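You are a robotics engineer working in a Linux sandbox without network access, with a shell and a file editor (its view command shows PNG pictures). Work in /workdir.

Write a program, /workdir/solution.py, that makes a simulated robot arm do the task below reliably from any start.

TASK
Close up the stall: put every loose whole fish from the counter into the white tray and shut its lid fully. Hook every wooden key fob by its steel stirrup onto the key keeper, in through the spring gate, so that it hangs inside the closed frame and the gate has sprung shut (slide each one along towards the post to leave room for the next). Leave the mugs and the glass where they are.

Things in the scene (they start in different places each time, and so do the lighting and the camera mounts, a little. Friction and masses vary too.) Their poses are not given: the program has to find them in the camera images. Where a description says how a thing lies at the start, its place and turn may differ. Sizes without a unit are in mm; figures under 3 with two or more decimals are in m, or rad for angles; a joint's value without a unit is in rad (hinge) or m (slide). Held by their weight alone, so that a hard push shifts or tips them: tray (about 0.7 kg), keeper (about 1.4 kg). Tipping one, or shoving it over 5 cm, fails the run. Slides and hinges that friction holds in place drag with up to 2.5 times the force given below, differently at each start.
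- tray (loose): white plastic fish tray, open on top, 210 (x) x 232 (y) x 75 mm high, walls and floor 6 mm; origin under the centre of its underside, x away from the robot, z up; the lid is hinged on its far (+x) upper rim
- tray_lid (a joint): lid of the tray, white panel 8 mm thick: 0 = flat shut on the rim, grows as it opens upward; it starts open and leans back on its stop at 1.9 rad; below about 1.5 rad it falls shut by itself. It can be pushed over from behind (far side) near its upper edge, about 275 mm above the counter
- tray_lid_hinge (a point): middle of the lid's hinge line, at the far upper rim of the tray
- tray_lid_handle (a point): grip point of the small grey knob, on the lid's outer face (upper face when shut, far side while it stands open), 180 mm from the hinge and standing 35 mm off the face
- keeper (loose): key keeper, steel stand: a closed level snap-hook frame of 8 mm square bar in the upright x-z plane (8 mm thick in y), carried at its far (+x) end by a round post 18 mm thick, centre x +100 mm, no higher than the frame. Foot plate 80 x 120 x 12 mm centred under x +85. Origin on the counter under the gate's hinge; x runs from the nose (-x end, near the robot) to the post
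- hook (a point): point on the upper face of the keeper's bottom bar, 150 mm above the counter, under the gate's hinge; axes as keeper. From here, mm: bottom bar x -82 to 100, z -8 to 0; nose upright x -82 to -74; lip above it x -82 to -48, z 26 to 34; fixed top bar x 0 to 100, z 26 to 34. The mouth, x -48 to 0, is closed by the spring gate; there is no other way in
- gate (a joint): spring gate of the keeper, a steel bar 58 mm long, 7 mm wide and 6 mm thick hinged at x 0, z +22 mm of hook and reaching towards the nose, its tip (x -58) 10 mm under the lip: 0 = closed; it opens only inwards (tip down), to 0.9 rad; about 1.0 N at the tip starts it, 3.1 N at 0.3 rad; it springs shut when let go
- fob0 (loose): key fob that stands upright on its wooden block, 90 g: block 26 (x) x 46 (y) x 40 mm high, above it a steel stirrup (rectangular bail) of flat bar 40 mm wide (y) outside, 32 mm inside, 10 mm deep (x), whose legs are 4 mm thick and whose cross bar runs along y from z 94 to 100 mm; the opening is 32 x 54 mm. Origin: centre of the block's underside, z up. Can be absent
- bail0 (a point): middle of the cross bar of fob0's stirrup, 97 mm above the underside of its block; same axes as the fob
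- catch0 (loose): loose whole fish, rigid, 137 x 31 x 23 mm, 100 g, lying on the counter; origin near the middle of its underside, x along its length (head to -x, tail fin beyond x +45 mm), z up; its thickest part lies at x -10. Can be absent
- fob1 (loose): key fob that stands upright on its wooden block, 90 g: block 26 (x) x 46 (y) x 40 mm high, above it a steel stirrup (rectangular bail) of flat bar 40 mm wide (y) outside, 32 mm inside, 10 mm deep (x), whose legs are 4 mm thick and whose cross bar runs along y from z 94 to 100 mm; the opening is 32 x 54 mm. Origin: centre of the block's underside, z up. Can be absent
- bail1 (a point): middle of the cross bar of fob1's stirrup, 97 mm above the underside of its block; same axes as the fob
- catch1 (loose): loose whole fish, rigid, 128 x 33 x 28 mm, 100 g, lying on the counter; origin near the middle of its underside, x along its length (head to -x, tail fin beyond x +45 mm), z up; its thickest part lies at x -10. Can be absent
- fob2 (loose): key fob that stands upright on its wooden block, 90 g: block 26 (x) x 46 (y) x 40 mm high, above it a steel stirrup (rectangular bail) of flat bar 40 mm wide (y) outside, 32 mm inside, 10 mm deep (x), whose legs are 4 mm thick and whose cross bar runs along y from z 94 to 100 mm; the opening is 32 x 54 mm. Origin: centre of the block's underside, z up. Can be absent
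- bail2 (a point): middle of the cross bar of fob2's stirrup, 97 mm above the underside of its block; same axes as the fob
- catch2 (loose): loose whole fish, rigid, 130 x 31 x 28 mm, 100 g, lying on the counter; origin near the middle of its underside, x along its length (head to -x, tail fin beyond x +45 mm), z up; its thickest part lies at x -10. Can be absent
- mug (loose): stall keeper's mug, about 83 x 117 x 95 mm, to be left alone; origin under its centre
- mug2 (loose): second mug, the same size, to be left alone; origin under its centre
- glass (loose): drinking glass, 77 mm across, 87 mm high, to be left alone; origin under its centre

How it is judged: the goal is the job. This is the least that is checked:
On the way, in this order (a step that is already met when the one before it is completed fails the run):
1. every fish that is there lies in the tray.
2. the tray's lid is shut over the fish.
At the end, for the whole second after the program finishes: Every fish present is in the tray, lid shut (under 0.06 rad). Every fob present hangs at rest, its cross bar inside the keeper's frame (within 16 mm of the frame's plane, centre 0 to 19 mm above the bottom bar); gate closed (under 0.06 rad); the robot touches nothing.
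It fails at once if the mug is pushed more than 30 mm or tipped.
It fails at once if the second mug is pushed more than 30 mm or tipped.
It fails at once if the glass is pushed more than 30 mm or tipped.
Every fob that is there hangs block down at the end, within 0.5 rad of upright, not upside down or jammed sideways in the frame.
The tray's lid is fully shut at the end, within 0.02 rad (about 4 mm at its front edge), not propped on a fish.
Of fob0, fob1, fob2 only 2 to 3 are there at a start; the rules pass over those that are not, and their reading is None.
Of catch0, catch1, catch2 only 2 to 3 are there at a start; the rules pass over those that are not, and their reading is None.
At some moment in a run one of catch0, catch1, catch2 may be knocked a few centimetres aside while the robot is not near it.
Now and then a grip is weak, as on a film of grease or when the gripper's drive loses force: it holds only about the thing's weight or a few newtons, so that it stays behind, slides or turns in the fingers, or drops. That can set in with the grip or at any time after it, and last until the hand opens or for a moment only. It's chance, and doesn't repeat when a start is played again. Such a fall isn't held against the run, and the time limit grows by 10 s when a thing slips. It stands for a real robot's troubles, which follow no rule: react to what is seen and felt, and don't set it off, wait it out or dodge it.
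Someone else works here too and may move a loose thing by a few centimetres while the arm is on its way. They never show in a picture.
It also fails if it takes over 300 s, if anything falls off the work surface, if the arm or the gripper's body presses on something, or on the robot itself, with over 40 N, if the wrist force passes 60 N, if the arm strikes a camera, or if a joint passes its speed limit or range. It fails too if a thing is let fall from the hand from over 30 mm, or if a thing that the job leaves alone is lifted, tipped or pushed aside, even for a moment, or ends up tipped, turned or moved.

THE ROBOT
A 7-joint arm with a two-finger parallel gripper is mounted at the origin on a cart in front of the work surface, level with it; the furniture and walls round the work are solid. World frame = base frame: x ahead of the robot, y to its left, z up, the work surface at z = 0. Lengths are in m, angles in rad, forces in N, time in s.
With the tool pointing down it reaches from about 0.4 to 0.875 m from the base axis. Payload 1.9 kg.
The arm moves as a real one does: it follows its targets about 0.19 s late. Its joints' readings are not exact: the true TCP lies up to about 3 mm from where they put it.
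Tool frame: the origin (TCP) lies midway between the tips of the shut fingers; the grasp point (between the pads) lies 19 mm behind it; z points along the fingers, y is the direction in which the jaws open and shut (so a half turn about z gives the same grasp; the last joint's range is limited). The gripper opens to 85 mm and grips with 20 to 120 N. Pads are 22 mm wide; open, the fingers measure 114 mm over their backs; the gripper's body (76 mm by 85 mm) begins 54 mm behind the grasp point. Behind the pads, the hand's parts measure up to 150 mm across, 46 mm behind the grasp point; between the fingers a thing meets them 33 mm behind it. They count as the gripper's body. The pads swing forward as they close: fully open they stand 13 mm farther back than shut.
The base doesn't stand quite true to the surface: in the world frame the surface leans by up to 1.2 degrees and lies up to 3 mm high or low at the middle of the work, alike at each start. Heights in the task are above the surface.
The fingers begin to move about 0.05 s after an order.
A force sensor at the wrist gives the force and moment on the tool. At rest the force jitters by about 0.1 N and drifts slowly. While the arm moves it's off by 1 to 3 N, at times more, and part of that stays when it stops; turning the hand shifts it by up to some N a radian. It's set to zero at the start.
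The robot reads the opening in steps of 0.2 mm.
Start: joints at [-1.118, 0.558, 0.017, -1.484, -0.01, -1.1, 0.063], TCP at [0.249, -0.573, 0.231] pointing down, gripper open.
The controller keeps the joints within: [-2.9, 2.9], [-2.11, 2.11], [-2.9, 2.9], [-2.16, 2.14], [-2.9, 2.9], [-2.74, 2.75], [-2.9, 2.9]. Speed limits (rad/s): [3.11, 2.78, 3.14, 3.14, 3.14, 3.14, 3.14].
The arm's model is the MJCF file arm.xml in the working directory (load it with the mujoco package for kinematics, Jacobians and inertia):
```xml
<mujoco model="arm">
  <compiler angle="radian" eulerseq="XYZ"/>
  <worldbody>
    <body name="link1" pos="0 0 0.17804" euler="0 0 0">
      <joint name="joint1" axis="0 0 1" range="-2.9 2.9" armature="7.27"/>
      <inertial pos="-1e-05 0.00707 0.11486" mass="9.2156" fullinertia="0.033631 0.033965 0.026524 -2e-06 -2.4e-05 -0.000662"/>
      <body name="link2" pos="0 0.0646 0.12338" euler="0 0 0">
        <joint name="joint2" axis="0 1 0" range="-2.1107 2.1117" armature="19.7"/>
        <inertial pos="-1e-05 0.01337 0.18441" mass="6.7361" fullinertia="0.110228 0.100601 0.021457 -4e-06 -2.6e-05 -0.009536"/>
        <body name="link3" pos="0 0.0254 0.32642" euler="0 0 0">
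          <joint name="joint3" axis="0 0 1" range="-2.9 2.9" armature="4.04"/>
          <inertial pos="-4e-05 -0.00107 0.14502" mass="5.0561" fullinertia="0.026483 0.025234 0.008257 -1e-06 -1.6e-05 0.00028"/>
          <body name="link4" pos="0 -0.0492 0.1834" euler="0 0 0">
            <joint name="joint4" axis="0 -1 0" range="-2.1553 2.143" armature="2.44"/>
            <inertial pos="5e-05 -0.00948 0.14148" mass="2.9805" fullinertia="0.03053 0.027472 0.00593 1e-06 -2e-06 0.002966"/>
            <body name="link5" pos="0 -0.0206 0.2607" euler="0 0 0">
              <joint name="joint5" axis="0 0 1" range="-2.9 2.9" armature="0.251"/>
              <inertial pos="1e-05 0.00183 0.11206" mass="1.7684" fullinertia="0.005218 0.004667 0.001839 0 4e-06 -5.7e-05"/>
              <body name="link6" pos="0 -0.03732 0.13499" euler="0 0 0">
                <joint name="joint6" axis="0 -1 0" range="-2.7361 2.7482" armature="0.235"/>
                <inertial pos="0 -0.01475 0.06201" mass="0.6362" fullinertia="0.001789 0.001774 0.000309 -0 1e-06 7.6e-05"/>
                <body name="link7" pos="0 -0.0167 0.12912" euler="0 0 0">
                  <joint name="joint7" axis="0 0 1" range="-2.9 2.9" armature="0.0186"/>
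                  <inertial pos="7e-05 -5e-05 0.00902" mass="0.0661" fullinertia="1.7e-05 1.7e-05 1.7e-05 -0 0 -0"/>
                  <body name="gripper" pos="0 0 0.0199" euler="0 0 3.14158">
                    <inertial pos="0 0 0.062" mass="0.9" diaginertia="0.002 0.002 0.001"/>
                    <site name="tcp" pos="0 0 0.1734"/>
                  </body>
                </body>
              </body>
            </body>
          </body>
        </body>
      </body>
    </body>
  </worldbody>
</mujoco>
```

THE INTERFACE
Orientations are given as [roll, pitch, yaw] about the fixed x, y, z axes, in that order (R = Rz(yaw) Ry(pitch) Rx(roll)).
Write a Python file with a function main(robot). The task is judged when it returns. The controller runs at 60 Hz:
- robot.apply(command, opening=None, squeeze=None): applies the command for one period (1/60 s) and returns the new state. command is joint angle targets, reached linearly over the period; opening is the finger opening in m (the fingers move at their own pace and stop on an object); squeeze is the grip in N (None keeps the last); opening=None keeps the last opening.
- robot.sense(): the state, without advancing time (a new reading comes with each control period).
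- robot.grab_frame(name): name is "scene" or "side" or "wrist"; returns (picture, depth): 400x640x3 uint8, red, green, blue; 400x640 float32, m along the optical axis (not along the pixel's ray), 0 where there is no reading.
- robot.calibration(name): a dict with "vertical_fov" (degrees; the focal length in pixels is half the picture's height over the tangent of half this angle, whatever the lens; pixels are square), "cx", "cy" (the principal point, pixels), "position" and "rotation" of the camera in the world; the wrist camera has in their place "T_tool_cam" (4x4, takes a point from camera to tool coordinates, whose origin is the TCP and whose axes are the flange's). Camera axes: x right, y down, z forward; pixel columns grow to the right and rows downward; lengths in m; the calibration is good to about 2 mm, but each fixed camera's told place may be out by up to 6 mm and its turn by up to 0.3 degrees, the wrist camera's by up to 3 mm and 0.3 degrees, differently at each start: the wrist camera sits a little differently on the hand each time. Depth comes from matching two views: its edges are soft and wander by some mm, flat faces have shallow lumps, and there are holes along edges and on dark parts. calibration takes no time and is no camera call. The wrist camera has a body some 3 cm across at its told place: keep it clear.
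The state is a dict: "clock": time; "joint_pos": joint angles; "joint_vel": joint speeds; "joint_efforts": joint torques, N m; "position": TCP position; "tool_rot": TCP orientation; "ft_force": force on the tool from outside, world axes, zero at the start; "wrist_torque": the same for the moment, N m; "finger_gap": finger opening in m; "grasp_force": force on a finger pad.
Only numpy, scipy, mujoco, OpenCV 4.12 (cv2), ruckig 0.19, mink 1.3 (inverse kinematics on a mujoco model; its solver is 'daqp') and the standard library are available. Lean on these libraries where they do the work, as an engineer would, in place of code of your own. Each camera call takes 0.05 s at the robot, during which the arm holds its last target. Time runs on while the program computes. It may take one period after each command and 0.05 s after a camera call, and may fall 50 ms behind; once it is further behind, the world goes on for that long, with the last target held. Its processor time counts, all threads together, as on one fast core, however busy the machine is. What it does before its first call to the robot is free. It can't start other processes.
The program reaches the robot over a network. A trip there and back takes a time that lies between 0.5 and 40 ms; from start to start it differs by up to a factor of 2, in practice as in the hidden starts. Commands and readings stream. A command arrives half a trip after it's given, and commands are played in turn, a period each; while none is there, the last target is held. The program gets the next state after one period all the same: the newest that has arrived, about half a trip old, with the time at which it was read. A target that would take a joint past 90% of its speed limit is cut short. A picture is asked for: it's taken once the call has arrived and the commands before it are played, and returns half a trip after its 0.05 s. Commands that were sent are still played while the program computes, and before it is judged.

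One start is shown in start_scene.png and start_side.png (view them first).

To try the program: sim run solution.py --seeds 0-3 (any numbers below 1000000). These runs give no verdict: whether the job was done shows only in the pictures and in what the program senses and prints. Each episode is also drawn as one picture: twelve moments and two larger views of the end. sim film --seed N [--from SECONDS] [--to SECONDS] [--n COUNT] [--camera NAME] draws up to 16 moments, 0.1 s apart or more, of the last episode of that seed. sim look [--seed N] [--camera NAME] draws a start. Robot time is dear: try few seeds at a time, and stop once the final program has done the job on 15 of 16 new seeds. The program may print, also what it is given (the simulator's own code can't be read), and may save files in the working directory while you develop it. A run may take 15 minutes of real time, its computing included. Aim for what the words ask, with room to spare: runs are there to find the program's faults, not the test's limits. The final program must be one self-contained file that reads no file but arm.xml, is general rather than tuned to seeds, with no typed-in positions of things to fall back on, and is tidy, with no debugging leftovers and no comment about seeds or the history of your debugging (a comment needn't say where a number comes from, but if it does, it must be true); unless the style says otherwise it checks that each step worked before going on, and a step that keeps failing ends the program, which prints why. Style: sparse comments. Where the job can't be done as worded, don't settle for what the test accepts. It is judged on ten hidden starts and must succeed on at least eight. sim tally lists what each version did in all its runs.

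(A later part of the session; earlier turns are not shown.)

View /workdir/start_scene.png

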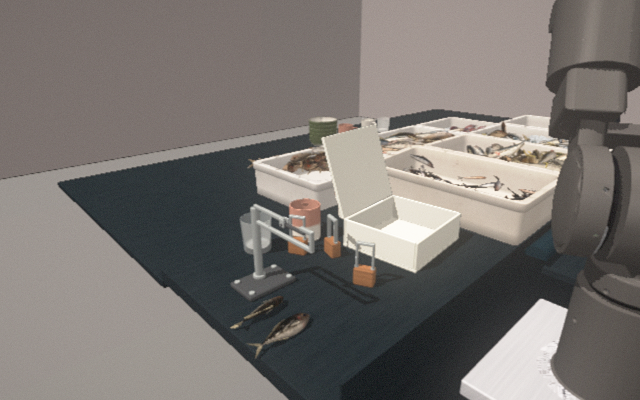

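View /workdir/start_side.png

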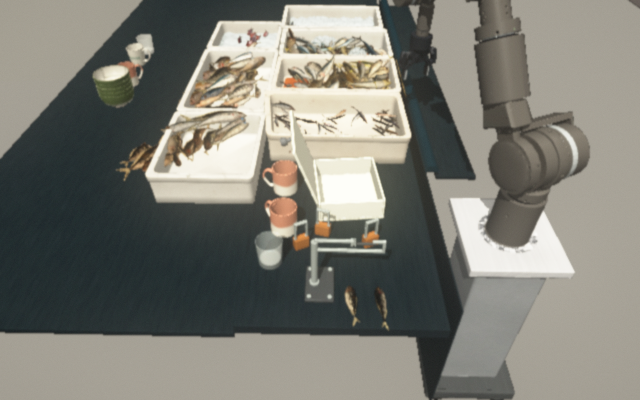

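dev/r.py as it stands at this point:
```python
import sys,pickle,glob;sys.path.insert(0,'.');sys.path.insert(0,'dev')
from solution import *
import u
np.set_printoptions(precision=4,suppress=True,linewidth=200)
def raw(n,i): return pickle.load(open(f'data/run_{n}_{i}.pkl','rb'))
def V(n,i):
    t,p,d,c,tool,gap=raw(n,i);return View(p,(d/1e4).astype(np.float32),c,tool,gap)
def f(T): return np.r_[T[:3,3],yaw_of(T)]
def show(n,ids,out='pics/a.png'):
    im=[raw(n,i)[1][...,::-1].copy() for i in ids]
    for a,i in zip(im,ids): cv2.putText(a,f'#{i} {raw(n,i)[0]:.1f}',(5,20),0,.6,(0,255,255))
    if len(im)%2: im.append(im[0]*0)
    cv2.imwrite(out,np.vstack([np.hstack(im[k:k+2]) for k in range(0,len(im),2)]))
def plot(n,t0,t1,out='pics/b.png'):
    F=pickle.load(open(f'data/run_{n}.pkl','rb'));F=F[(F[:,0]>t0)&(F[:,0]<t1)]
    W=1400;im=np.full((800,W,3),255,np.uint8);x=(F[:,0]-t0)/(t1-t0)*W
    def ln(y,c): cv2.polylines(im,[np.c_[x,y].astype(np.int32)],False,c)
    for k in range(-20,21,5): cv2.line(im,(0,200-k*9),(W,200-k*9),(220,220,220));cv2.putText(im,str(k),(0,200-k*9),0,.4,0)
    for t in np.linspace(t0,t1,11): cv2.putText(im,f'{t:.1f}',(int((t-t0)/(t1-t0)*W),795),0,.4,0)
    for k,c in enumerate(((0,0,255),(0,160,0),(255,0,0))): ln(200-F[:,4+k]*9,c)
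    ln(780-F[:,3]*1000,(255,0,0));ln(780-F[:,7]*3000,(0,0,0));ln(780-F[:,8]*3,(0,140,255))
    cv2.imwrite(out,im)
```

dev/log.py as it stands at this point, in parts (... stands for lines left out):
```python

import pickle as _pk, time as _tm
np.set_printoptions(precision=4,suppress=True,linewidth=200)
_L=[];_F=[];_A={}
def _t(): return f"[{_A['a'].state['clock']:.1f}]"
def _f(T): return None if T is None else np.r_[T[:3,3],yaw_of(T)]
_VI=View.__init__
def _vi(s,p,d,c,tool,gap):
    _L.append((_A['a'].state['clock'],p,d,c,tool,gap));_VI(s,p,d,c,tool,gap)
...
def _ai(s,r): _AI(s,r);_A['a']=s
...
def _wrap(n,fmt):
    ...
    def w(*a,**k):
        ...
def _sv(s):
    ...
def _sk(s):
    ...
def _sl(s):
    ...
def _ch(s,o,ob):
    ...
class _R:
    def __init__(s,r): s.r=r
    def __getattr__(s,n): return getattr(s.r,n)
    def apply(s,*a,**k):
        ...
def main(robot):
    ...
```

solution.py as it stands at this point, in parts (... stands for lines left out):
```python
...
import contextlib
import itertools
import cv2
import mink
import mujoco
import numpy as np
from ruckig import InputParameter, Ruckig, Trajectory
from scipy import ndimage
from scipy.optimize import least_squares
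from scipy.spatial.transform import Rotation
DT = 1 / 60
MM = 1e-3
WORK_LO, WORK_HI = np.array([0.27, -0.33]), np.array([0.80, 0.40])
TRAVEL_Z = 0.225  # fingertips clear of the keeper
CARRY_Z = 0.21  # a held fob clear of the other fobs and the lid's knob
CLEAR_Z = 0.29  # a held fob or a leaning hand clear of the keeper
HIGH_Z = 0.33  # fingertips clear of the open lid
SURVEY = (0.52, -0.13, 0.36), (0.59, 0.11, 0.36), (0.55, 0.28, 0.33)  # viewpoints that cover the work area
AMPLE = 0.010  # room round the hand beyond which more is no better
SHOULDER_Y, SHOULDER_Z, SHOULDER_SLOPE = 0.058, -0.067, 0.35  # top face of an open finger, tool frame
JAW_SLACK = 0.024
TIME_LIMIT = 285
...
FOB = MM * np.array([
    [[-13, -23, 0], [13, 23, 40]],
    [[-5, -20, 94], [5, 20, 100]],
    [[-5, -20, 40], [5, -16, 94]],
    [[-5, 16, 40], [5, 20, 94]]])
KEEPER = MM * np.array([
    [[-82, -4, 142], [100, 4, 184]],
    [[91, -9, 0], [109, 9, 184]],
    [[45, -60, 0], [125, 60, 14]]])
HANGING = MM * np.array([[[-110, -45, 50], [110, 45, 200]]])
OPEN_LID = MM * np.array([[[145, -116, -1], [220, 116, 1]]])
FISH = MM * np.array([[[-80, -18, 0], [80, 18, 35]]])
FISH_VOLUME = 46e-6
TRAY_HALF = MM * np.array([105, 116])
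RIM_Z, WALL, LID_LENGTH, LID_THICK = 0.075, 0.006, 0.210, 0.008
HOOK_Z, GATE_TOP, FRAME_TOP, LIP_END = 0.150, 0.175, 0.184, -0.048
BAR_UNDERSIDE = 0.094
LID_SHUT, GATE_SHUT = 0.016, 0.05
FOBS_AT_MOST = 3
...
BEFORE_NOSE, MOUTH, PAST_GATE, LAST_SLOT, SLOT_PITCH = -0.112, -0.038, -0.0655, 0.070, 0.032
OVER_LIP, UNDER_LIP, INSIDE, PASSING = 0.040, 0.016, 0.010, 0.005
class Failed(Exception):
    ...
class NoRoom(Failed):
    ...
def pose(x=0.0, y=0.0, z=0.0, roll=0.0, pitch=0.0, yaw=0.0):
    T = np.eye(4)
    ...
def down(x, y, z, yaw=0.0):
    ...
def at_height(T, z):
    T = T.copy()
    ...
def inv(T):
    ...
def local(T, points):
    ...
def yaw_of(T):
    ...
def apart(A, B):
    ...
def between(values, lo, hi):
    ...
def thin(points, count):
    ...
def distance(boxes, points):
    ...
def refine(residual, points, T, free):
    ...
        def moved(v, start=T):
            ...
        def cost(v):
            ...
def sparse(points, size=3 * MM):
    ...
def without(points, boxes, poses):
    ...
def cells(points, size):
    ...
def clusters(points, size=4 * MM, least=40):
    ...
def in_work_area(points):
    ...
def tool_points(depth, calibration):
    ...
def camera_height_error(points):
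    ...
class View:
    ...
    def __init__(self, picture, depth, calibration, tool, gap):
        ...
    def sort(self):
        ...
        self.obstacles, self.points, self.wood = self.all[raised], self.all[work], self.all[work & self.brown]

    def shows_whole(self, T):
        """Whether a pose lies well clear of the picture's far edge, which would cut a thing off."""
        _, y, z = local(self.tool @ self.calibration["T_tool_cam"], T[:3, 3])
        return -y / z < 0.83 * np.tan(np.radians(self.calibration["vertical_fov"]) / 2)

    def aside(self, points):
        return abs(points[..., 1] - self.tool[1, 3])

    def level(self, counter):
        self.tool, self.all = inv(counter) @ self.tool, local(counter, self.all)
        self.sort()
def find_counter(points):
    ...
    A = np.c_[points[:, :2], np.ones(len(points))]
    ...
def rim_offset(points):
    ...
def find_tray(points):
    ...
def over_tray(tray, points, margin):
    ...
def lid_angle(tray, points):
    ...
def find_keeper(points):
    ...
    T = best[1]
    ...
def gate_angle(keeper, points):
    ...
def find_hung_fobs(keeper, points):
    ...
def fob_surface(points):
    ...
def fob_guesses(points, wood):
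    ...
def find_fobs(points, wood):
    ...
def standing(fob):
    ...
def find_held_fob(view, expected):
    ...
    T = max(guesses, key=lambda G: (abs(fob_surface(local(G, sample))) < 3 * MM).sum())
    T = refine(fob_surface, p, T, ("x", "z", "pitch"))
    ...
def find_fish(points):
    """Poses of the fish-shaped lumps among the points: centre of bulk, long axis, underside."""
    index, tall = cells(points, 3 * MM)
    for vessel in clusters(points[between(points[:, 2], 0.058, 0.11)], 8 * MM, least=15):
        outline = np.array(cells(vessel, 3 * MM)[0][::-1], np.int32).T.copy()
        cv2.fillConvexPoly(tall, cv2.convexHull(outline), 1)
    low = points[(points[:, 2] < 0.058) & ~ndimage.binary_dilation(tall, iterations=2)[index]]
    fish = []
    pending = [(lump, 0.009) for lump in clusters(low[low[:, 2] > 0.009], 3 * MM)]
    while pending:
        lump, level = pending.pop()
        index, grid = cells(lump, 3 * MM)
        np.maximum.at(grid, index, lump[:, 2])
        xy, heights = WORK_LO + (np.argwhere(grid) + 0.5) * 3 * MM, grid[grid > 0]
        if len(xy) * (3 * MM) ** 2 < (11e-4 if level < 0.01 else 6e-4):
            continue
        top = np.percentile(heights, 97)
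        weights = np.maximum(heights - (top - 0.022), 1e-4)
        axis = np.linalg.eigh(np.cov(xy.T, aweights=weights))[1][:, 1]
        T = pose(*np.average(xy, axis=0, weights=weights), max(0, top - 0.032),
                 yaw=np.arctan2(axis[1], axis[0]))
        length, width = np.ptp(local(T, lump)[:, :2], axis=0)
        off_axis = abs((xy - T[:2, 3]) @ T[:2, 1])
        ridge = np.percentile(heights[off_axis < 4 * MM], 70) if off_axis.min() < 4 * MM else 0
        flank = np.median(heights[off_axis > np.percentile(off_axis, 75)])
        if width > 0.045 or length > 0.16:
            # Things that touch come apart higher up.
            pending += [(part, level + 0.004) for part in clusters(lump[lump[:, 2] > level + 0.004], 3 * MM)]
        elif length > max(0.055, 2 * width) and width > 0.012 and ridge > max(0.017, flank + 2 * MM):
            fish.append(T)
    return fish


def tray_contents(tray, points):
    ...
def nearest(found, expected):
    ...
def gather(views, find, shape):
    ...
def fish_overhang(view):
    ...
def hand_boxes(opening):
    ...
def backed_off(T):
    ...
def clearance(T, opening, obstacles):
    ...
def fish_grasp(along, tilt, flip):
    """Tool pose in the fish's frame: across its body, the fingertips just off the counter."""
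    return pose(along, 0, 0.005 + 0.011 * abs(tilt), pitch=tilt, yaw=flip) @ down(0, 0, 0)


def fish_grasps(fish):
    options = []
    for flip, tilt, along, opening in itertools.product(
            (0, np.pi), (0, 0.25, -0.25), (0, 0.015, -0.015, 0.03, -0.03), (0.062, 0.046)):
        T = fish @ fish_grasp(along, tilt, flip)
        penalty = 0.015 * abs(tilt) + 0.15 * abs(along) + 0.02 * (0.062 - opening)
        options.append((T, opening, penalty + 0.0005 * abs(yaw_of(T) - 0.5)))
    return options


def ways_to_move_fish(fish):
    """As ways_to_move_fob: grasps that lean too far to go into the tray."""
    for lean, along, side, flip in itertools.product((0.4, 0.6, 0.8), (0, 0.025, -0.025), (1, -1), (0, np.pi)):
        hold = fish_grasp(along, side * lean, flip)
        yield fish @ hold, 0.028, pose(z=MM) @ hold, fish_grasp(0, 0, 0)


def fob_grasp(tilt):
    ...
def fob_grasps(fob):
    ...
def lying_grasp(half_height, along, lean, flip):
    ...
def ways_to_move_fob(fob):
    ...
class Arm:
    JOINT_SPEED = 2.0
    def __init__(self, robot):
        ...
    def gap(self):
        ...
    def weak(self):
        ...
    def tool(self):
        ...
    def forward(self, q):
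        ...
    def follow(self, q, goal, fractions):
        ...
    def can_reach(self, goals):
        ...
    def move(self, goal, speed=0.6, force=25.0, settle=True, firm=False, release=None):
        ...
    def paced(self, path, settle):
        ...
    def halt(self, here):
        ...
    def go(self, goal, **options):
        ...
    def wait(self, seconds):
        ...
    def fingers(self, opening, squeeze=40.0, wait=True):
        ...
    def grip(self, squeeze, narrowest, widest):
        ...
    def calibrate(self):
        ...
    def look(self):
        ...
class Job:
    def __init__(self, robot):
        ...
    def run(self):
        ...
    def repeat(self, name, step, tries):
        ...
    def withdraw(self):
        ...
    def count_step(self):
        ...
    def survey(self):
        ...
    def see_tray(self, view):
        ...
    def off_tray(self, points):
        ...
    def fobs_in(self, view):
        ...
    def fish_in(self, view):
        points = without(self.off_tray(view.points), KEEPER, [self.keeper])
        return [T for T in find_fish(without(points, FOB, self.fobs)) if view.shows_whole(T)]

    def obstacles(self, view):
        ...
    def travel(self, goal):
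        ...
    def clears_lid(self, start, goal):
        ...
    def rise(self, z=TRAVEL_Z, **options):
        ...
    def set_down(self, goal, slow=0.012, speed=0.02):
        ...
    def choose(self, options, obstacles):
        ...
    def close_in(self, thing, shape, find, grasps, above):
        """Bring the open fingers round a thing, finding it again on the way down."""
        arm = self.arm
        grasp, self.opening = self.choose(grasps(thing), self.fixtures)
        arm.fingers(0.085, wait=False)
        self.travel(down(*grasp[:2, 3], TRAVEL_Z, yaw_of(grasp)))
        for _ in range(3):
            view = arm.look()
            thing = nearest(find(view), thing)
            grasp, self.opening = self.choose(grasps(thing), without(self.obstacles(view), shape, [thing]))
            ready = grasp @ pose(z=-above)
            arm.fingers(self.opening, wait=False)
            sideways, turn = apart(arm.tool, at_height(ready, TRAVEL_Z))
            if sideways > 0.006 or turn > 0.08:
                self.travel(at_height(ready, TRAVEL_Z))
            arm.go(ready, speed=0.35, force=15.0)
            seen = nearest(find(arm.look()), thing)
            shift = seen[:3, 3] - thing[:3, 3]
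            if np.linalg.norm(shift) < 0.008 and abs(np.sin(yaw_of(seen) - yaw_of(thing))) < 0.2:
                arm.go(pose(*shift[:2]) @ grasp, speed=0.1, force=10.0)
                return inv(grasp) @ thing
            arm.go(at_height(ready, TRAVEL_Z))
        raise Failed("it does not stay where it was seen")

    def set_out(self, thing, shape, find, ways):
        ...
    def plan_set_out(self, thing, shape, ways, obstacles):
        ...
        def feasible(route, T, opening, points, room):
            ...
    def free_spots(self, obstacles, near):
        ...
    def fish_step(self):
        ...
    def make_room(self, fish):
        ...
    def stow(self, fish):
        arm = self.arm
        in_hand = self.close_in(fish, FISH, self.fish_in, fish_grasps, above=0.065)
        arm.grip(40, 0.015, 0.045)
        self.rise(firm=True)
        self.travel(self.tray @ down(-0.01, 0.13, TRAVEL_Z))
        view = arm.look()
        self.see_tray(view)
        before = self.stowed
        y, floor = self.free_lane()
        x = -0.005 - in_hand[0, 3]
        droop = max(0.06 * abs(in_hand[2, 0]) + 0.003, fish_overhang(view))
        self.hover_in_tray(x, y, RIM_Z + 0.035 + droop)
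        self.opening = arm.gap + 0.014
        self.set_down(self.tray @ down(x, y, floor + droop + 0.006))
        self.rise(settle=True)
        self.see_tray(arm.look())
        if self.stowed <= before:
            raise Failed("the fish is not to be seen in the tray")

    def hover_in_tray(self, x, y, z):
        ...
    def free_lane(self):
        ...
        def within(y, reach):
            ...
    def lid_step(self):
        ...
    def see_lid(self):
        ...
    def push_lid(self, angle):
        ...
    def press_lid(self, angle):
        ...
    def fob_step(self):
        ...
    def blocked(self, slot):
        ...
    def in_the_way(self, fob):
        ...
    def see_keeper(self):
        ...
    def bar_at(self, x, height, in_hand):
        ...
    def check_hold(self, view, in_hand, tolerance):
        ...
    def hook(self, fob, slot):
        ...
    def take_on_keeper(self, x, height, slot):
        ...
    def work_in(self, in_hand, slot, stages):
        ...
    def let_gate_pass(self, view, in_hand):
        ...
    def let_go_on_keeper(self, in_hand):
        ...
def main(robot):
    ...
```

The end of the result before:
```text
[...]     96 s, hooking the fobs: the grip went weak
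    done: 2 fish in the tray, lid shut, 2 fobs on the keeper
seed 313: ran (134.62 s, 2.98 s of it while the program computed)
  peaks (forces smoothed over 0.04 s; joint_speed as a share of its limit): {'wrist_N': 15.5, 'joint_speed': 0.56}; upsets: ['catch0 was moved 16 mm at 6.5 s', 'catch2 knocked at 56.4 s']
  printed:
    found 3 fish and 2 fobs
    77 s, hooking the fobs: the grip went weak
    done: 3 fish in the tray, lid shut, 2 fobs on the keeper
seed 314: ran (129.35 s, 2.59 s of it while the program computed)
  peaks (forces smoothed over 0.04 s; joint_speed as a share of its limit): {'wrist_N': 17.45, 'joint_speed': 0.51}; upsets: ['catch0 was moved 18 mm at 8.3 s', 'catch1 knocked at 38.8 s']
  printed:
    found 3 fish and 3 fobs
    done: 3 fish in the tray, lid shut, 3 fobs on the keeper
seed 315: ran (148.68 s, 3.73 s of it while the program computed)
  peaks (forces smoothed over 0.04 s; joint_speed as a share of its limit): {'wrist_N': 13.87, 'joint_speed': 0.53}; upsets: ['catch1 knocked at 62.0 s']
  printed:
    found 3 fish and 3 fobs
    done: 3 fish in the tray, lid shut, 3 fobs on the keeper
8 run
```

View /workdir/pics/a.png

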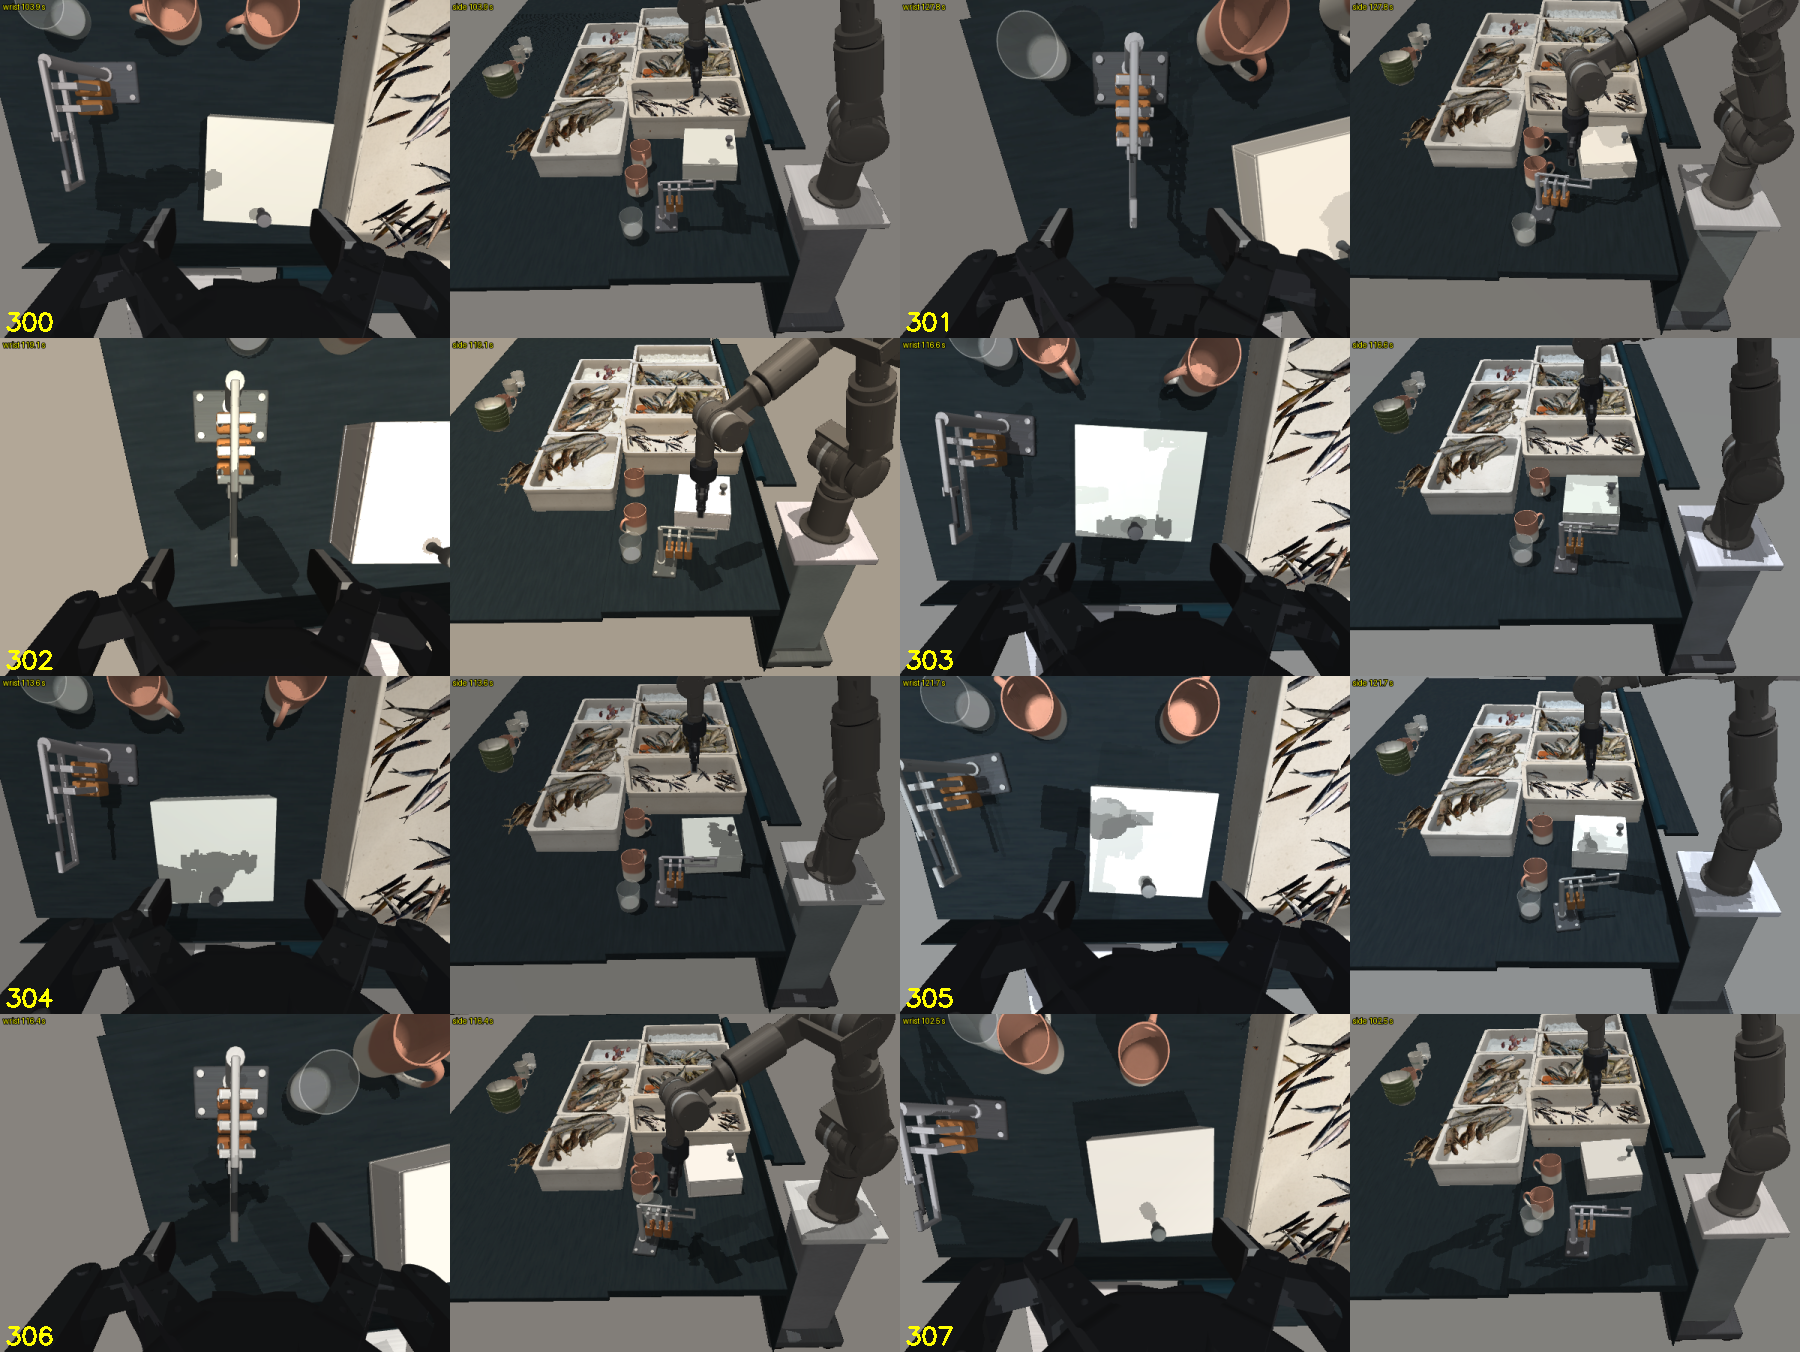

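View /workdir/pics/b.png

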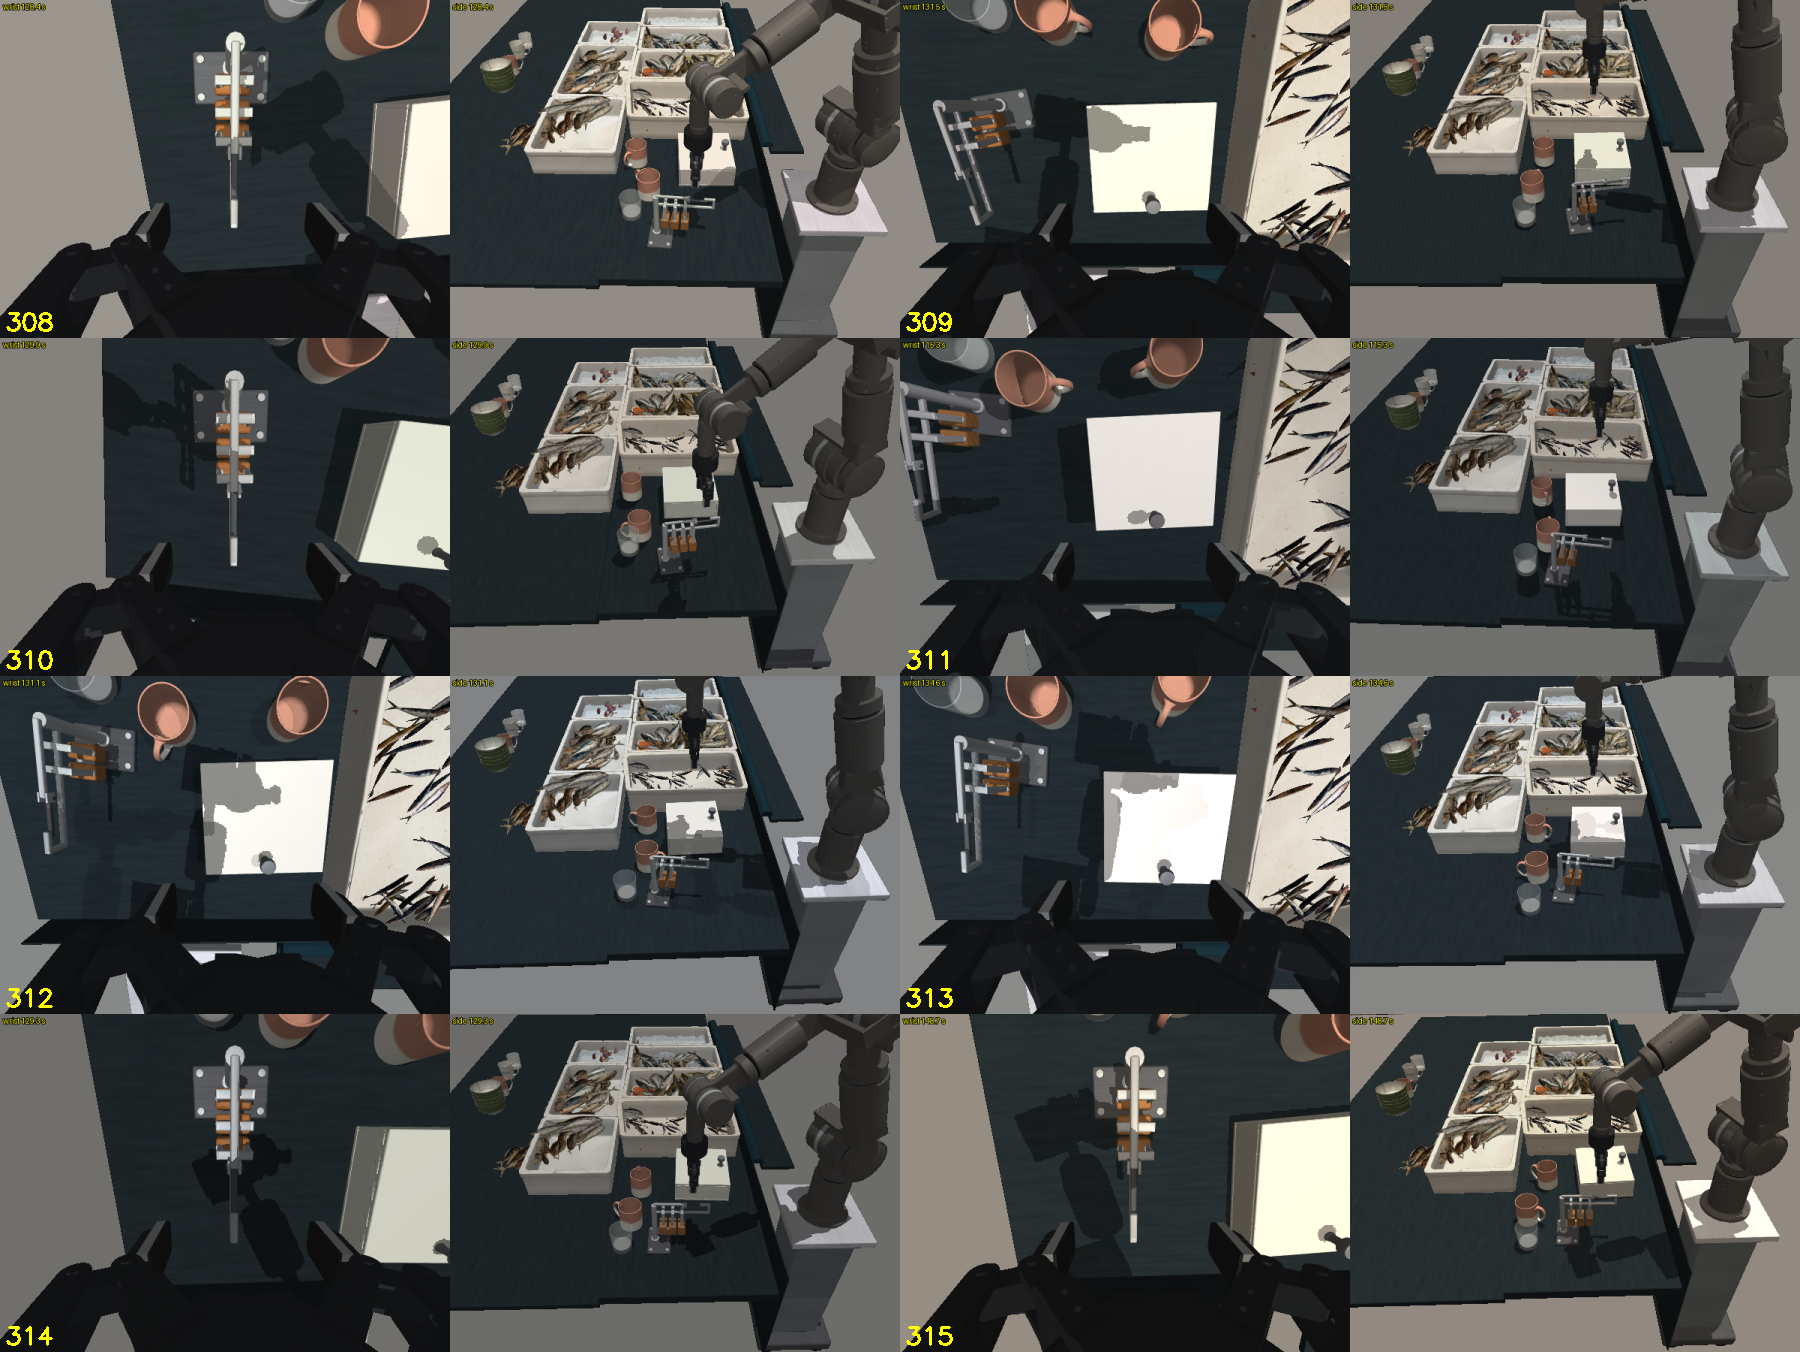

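```bash
cd /workdir; sim film --seed 308 --from 26.5 --to 30 --n 12 --camera wrist; cp $(ls -t pics/part_*_308.png | head -1) pics/a.png; sim tally solution.py | tail -30 | cut -c1-200; md5sum solution.py; wc -l solution.py; grep -n -i 'seed\|debug\|open(' solution.py
```

View /workdir/pics/a.png

```text
picture: /workdir/pics/part_8_308.png
versions 1-6: 16 runs
version 7, dev/run.py: 4 runs, on seeds 5,8-10; peak wrist force 19 N, highest fall 2 mm, largest shift of a thing to be left alone 0 mm
version 8, dev/ia.py: 1 runs, on seeds 10; peak wrist force 14 N, highest fall 107 mm, largest shift of a thing to be left alone 0 mm
version 9, dev/ib.py: 1 runs, on seeds 9; peak wrist force 38 N, highest fall 126 mm, largest shift of a thing to be left alone 0 mm
version 10, dev/ia.py: 1 runs, on seeds 10; peak wrist force 20 N, highest fall 100 mm, largest shift of a thing to be left alone 0 mm
version 11, dev/ib.py: 1 runs, on seeds 9; peak wrist force 17 N, highest fall 101 mm, largest shift of a thing to be left alone 0 mm
version 12, dev/ia.py: 1 runs, on seeds 11; peak wrist force 16 N, highest fall 6 mm, largest shift of a thing to be left alone 0 mm
version 13, dev/run.py: 8 runs, on seeds 20-27; peak wrist force 61 N, highest fall 2 mm, largest shift of a thing to be left alone 0 mm
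version 14, dev/ia.py: 1 runs, on seeds 25; peak wrist force 33 N, highest fall 2 mm, largest shift of a thing to be left alone 0 mm
version 15, solution.py: 16 runs, on seeds 100-115; peak wrist force 60 N, highest fall 6 mm, largest shift of a thing to be left alone 205 mm
version 16, dev/run.py: 1 runs, on seeds 115; peak wrist force 28 N, highest fall 0 mm, largest shift of a thing to be left alone 0 mm
version 17, dev/run.py: 4 runs, on seeds 110,115,214,233; peak wrist force 16 N, highest fall 2 mm, largest shift of a thing to be left alone 0 mm
version 18, solution.py as it stands: 16 runs, on seeds 300-315; peak wrist force 22 N, highest fall 130 mm, largest shift of a thing to be left alone 0 mm
1e8691ad9d3164677c7b21a002999e0f  solution.py
1259 solution.py
```

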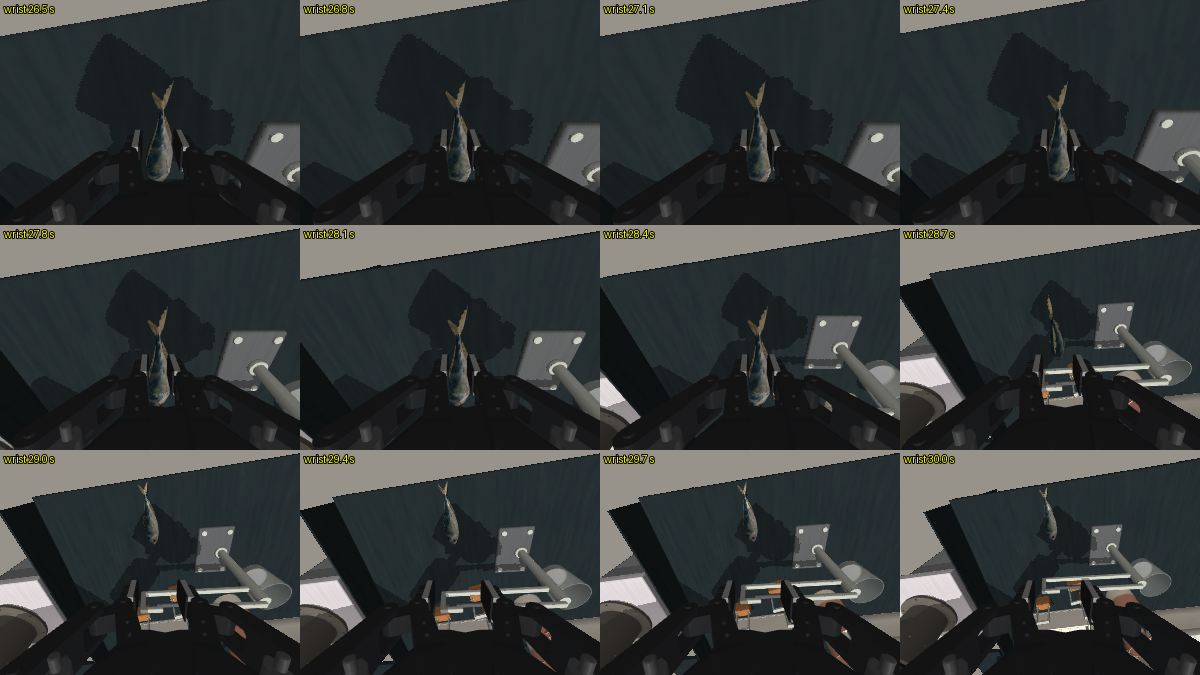

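```bash
cd /workdir; cat solution.py dev/log.py > dev/run.py; cat >> dev/run.py <<'E'
def _stop(s): raise Failed("fish phase over")
Job.see_lid=_stop
Job.repeat0=Job.repeat
Job.repeat=lambda s,n,st,tries: s.repeat0(n,st,tries) if 'lid' not in n and 'fob' not in n else None
E
sim run dev/run.py --seeds 308 | cut -c1-200; python -c "
import sys;sys.path.insert(0,'dev')
from r import *
n=[p for p in glob.glob('data/run_?????.pkl')][0][9:14];plot(n,24,36)
F=pickle.load(open(f'data/run_{n}.pkl','rb'));print(F[(F[:,0]>26)&(F[:,0]<33)][::15][:,[0,3,7,8]])"
```

```text
seed 308: ran (72.94 s, 2.58 s of it while the program computed)
  peaks (forces smoothed over 0.04 s; joint_speed as a share of its limit): {'wrist_N': 10.77, 'joint_speed': 0.48}; upsets: ['tray was moved 21 mm at 29.8 s', 'catch1 knocked at 52.3 s']
  printed:
    [5.3] #2 survey fish [0.409 0.291 0.    1.773] [0.487 0.232 0.    1.444] fobs [0.532 0.076 0.    1.767 1.   ] [0.424 0.01  0.    1.667 1.   ] [0.567 0.009 0.    1.451 1.   ] stowed 0
    found 2 fish and 3 fobs
    12 s, stowing the fish: the grip went weak
    [21.4] #7 survey fish [0.405 0.29  0.    1.764] [0.488 0.231 0.    1.457] fobs [0.531 0.079 0.    1.736 1.   ] [0.425 0.009 0.    1.671 1.   ] [0.567 0.009 0.    1.44  1.   ] stowed 0
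    [38.7] choose [0.4856 0.246  0.0077 1.4222] tilt 0.25 0.046 room 0.0115
    45 s, stowing the fish: it slipped out of the fingers
    [51.2] #17 survey fish [0.485 0.277 0.    1.653] fobs [0.531 0.075 0.    1.766 1.   ] [ 0.567  0.009 -0.     1.432  1.   ] [ 0.425  0.009 -0.     1.703  1.   ] stowed 1
    [53.6] choose [0.48   0.2782 0.005  1.6299] tilt 0.0 0.046 room 0.0123
    [69.7] #25 survey fish fobs [ 0.531  0.079 -0.     1.782  1.   ] [0.424 0.009 0.    1.676 1.   ] [0.568 0.009 0.    1.427 1.   ] stowed 2
    done: 2 fish in the tray, lid shut, 0 fobs on the keeper
    [71.6] data/run_06839.pkl
seed 308 drawn, picture: /workdir/pics/film_72_308.png
1 run
[[26.0167  0.0363  0.062   0.    ]
 [26.2667  0.012   0.062   0.    ]
 [26.5167  0.0029  0.062   0.    ]
 [26.7667  0.0029  0.0477  0.    ]
 [27.0167  0.003   0.0245 37.2254]
 [27.2667  0.003   0.0245 37.2327]
 [27.5167  0.0074  0.0243 37.1954]
 [27.7667  0.0707  0.0243 37.2148]
 [28.0167  0.1654  0.0243 37.2372]
 [28.2667  0.2142  0.0243 37.2411]
 [28.5167  0.2197  0.0243 37.2137]
 [28.7667  0.2248  0.0243 37.2239]
 [29.0167  0.2258  0.0243 37.2124]
 [29.2667  0.2266  0.0243 37.2107]
 [29.5167  0.2271  0.0243 37.208 ]
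 [29.7667  0.2264  0.0243 37.201 ]
 [30.0167  0.2263  0.0243 37.2191]
 [30.2667  0.2251  0.0243 37.2158]
 [30.6833  0.2243  0.0243 37.2234]
 [30.9333  0.2156  0.0243 37.2444]
 [31.1833  0.1841  0.0243 37.2109]
 [31.4333  0.1649  0.0243 37.2   ]
 [31.6833  0.1645  0.0243 37.222 ]
 [31.9333  0.146   0.0243 37.2261]
 [32.1833  0.1166  0.0243 37.2161]
 [32.4333  0.1146  0.0243 37.2224]
 [32.8417  0.114   0.0243 37.2281]]
```

```bash
cd /workdir; python -c "
import sys;sys.path.insert(0,'dev')
from r import *
n='06839';F=pickle.load(open(f'data/run_{n}.pkl','rb'));print(F[(F[:,0]>42.2)&(F[:,0]<44.8)][::5][:,[0,1,2,3,6,7,8]])
for i in (13,14):
  v=V(n,i);T=min(find_fish(v.points[v.points[:,2]<.05]),key=lambda T:abs(T[0,3]-.487));p=local(T,v.points);p=p[(abs(p[:,1])<.022)&(abs(p[:,0])<.09)&(p[:,2]<.05)];print(f(T))
  for x in np.arange(-.05,.06,.01):
    q=p[abs(p[:,0]-x)<.003]
    if len(q):print(round(x,2),np.ptp(q[:,1]).round(4),q[:,2].max().round(4))
"
```

```text
[[42.2167  0.4856  0.2496  0.0072 -0.1107  0.0459  0.    ]
 [42.3     0.4858  0.2497  0.0071 -0.3205  0.0459  0.    ]
 [42.3833  0.4858  0.2498  0.0071 -0.5106  0.0436  0.    ]
 [42.4667  0.4858  0.2498  0.007  -0.6204  0.0315  0.    ]
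 [42.55    0.4859  0.2498  0.007   0.1701  0.0193 29.7569]
 [42.6333  0.4859  0.2498  0.007   0.4364  0.0189 32.9114]
 [42.7167  0.4859  0.2498  0.007   0.3895  0.0189 32.9254]
 [42.8     0.4859  0.2498  0.007   0.4849  0.0189 32.9229]
 [42.8833  0.4859  0.2498  0.007   0.5423  0.0189 32.9244]
 [42.9667  0.4859  0.2498  0.007   0.5574  0.0189 32.9247]
 [43.05    0.4859  0.2498  0.007   0.5031  0.0189 32.9246]
 [43.1333  0.4859  0.2497  0.0071  0.1526  0.0189 33.0204]
 [43.2167  0.4842  0.2477  0.0099 -1.1467  0.0179 33.2487]
 [43.3     0.4832  0.2457  0.0175 -1.0625  0.0179 33.2371]
 [43.3833  0.4848  0.2476  0.0281 -1.0924  0.0179 33.2456]
 [43.4667  0.4875  0.2521  0.0393  0.4526  0.0179 33.2411]
 [43.55    0.4884  0.2556  0.0494 -0.1978  0.0179 33.239 ]
 [43.6333  0.4886  0.259   0.0589 -1.2414  0.0179 33.2443]
 [43.7167  0.4886  0.2625  0.067  -1.6786  0.0179 33.251 ]
 [43.8     0.4885  0.2651  0.0721 -0.4523  0.0179 33.2518]
 [43.8833  0.4879  0.2663  0.0739 -0.5007  0.0179 33.2478]
 [43.9667  0.4874  0.2667  0.0742 -0.9445  0.0179 33.2456]
 [44.05    0.4868  0.2669  0.0747 -1.3223  0.0179 33.2366]
 [44.1333  0.4861  0.2666  0.0785 -1.3919  0.0179 33.2381]
 [44.2167  0.4858  0.2661  0.0894 -2.9689  0.0179 33.2438]
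 [44.3     0.4858  0.2659  0.1087 -2.5474  0.0179 33.2483]
 [44.3833  0.4858  0.2669  0.1344 -2.3573  0.0178 31.989 ]
 [44.4667  0.486   0.2683  0.1625 -2.0364  0.011  34.9909]
 [44.55    0.4862  0.2686  0.1884  0.5914  0.0156  0.    ]
 [44.6333  0.4866  0.269   0.2045  1.9892  0.028   0.    ]
 [44.7167  0.4858  0.2688  0.2101  0.8486  0.0386  0.    ]]
[0.4834 0.2311 0.     1.4222]
-0.05 0.0042 0.0146
-0.04 0.0191 0.0206
-0.03 0.0243 0.0228
-0.02 0.0256 0.0236
-0.01 0.0279 0.0235
0.0 0.0277 0.0247
0.01 0.0237 0.0235
0.02 0.0197 0.0215
0.03 0.0156 0.0193
0.04 0.0119 0.0178
0.05 0.005 0.0151
[0.4837 0.2349 0.     1.4256]
-0.04 0.0157 0.0205
-0.03 0.0232 0.022
-0.02 0.0279 0.0226
-0.01 0.0265 0.0234
0.0 0.0269 0.0229
0.01 0.0222 0.022
0.02 0.0197 0.0209
0.03 0.0145 0.0199
0.04 0.0083 0.0166
0.05 0.0022 0.0155
```

```bash
cd /workdir; python - <<'E'
s=open('solution.py').read()
def rep(a,b):
    global s
    assert s.count(a)==1,(s.count(a),a);s=s.replace(a,b)
rep("0.005 + 0.011 * abs(tilt)","0.0025 + 0.011 * abs(tilt)")
rep("(0, 0.015, -0.015, 0.03, -0.03), (0.062","(0, 0.011, -0.011, 0.02, -0.02), (0.062")
rep("(0.4, 0.6, 0.8), (0, 0.025, -0.025)","(0.4, 0.6, 0.8), (0, 0.011, -0.011)")
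rep("arm.grip(40, 0.015, 0.045)","arm.grip(40, 0.020, 0.045)")
rep('''        return [T for T in find_fish(without(points, FOB, self.fobs)) if view.shows_whole(T)]''','''        fish = find_fish(without(points, FOB, self.fobs))
        return [at_height(T, T[2, 3] + view.counter_level(T)) for T in fish if view.shows_whole(T)]''')
rep('''    def aside(self, points):''','''    def counter_level(self, T):
        """Apparent height of the counter round a pose."""
        low = self.all[abs(self.all[:, 2]) < 4 * MM]
        near = low[np.linalg.norm(low[:, :2] - T[:2, 3], axis=1) < 0.06, 2]
        return np.median(near) if len(near) > 50 else 0.0

    def aside(self, points):''')
rep("                arm.go(pose(*shift[:2]) @ grasp,","                arm.go(pose(*shift) @ grasp,")
open('solution.py','w').write(s)
E
cat solution.py dev/log.py > dev/run.py; cat >> dev/run.py <<'E'
Job.repeat0=Job.repeat
Job.repeat=lambda s,n,st,tries: s.repeat0(n,st,tries) if 'lid' not in n and 'fob' not in n else None
_G=Arm.grip
def _g(s,*a):
    _G(s,*a);print(_t(),'grip',_f(s.tool),'tilt',round(np.arccos(min(1,-s.tool[2,2])),2),'gap',round(s.gap,4),'F',s.state['ft_force'].round(1))
Arm.grip=_g
E
rm -f data/run_*; sim run dev/run.py --seeds 308,115,5 | grep -v 'drawn\|survey' | cut -c1-200
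```

```text
seed 308: ran (84.45 s, 3.64 s of it while the program computed)
  peaks (forces smoothed over 0.04 s; joint_speed as a share of its limit): {'wrist_N': 15.19, 'joint_speed': 0.48}; upsets: ['tray was moved 21 mm at 13.8 s', 'catch1 knocked at 52.3 s']
  printed:
    found 2 fish and 3 fobs
    [11.1] grip [0.4045 0.2922 0.0023 1.7449] tilt 0.0 gap 0.0251 F [-0.6  0.7 10.6]
    [22.7] choose [0.4864 0.2516 0.0052 1.4224] tilt 0.25 0.046 room 0.0122
    27 s, stowing the fish: the fingers closed to 18 mm
    [36.2] choose [0.4841 0.2503 0.0052 1.4731] tilt 0.25 0.062 room 0.0139
    41 s, stowing the fish: the fingers closed to 18 mm
    [50.0] choose [0.4823 0.2508 0.0052 1.5229] tilt 0.25 0.062 room 0.0116
    54 s, stowing the fish: the fingers closed to 17 mm
    [63.8] choose [0.4801 0.2414 0.0053 1.5669] tilt 0.25 0.062 room 0.0099
    [68.0] grip [0.4796 0.2447 0.0046 1.5669] tilt 0.25 gap 0.0207 F [ 0.2  2.1 14.5]
    done: 2 fish in the tray, lid shut, 0 fobs on the keeper
    [83.1] data/run_06839.pkl
seed 115: ran (44.45 s, 2.04 s of it while the program computed)
  peaks (forces smoothed over 0.04 s; joint_speed as a share of its limit): {'wrist_N': 11.55, 'joint_speed': 0.51}; upsets: ['catch0 knocked at 36.5 s']
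  printed:
    found 2 fish and 3 fobs
    [7.9] choose [0.502  0.2722 0.0054 1.6108] tilt 0.25 0.062 room 0.0087
    [12.2] grip [0.5024 0.2766 0.0057 1.6108] tilt 0.25 gap 0.0276 F [ 0.3  1.2 11.5]
    [24.4] choose [0.3932 0.2241 0.0034 1.2075] tilt 0.0 0.046 room 0.0079
    [28.5] grip [0.3935 0.2245 0.0036 1.2075] tilt 0.0 gap 0.027 F [0.6 0.9 9.9]
    done: 2 fish in the tray, lid shut, 0 fobs on the keeper
    [43.1] data/run_07526.pkl
seed 5: ran (41.62 s, 1.38 s of it while the program computed)
  peaks (forces smoothed over 0.04 s; joint_speed as a share of its limit): {'wrist_N': 9.21, 'joint_speed': 0.53}
  printed:
    found 2 fish and 2 fobs
    [7.6] choose [0.6091 0.2856 0.002  1.5481] tilt 0.0 0.062 room 0.0112
    [10.7] grip [0.6086 0.2863 0.0014 1.5481] tilt 0.0 gap 0.0272 F [ 0.1 -0.4  8.9]
    [25.4] grip [0.5462 0.2507 0.0015 1.7128] tilt 0.0 gap 0.0268 F [ 1.5 -0.3  8.8]
    done: 2 fish in the tray, lid shut, 0 fobs on the keeper
    [40.3] data/run_04954.pkl
3 run
```

```bash
cd /workdir; python - <<'E'
s=open('solution.py').read()
def rep(a,b):
    global s
    assert s.count(a)==1,(s.count(a),a);s=s.replace(a,b)
rep('''        T = pose(*np.average(xy, axis=0, weights=weights), max(0, top - 0.032),
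                 yaw=np.arctan2(axis[1], axis[0]))
''','''        centre = np.average(xy, axis=0, weights=weights)
        if np.sum(((xy - centre) @ axis) ** 3) < 0:
            axis = -axis
        T = pose(*centre, max(0, top - 0.032), yaw=np.arctan2(axis[1], axis[0]))
''')
rep("centre of bulk, long axis, underside.","centre of bulk, x towards the tail, underside.")
rep("(0, 0.011, -0.011, 0.02, -0.02), (0.062","(0, 0.006, -0.011, -0.022), (0.062")
rep("(0.4, 0.6, 0.8), (0, 0.011, -0.011)","(0.4, 0.6, 0.8), (-0.005, -0.018)")
open('solution.py','w').write(s)
E
python -c "
import sys;sys.path.insert(0,'dev')
from r import *
for n in ('06839','07526','04954'):
  print(n,[[round(float(yaw_of(T)),1) for T in find_fish(V(n,i).points[V(n,i).points[:,2]<.058]) if T[1,3]>.2 and T[0,3]<.66] for i in (3,4,8,9)])"
python - <<'E'
t=open('/workdir/dev/run.py').read();open('/workdir/dev/run.py','w').write(open('/workdir/solution.py').read()+t[t.index('\nimport pickle as _pk'):])
E
rm -f data/run_*; sim run dev/run.py --seeds 308 | grep -v 'drawn' | cut -c1-200
```

```text
06839 [[1.4, 1.7], [1.7], [1.4], [1.4]]
07526 [[1.6, 1.2], [1.6, 1.2], [1.2], [1.2]]
04954 [[1.5, 1.7], [1.5], [1.7], [1.7]]
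seed 308: ran (43.56 s, 1.76 s of it while the program computed)
  peaks (forces smoothed over 0.04 s; joint_speed as a share of its limit): {'wrist_N': 10.96, 'joint_speed': 0.47}; upsets: ['tray was moved 21 mm at 13.7 s']
  printed:
    [5.3] #2 survey fish [ 0.409  0.291 -0.     1.773] [ 0.487  0.232 -0.     1.444] fobs [0.532 0.076 0.    1.767 1.   ] [0.424 0.01  0.    1.667 1.   ] [0.567 0.009 0.    1.451 1.   ] stowed 0
    found 2 fish and 3 fobs
    [11.1] grip [0.4046 0.2922 0.0023 1.7407] tilt 0.0 gap 0.0251 F [-0.4  0.5 10.7]
    [22.5] choose [0.4833 0.2312 0.0052 1.4195] tilt 0.25 0.046 room 0.0029
    [26.7] grip [0.4837 0.234  0.0046 1.4195] tilt 0.25 gap 0.0255 F [-1.6 -0.   6.1]
    [40.4] #15 survey fish fobs [0.532 0.076 0.    1.811 1.   ] [ 0.424  0.009 -0.     1.666  1.   ] [ 0.567  0.009 -0.     1.419  1.   ] stowed 2
    done: 2 fish in the tray, lid shut, 0 fobs on the keeper
    [42.2] data/run_06839.pkl
1 run
```

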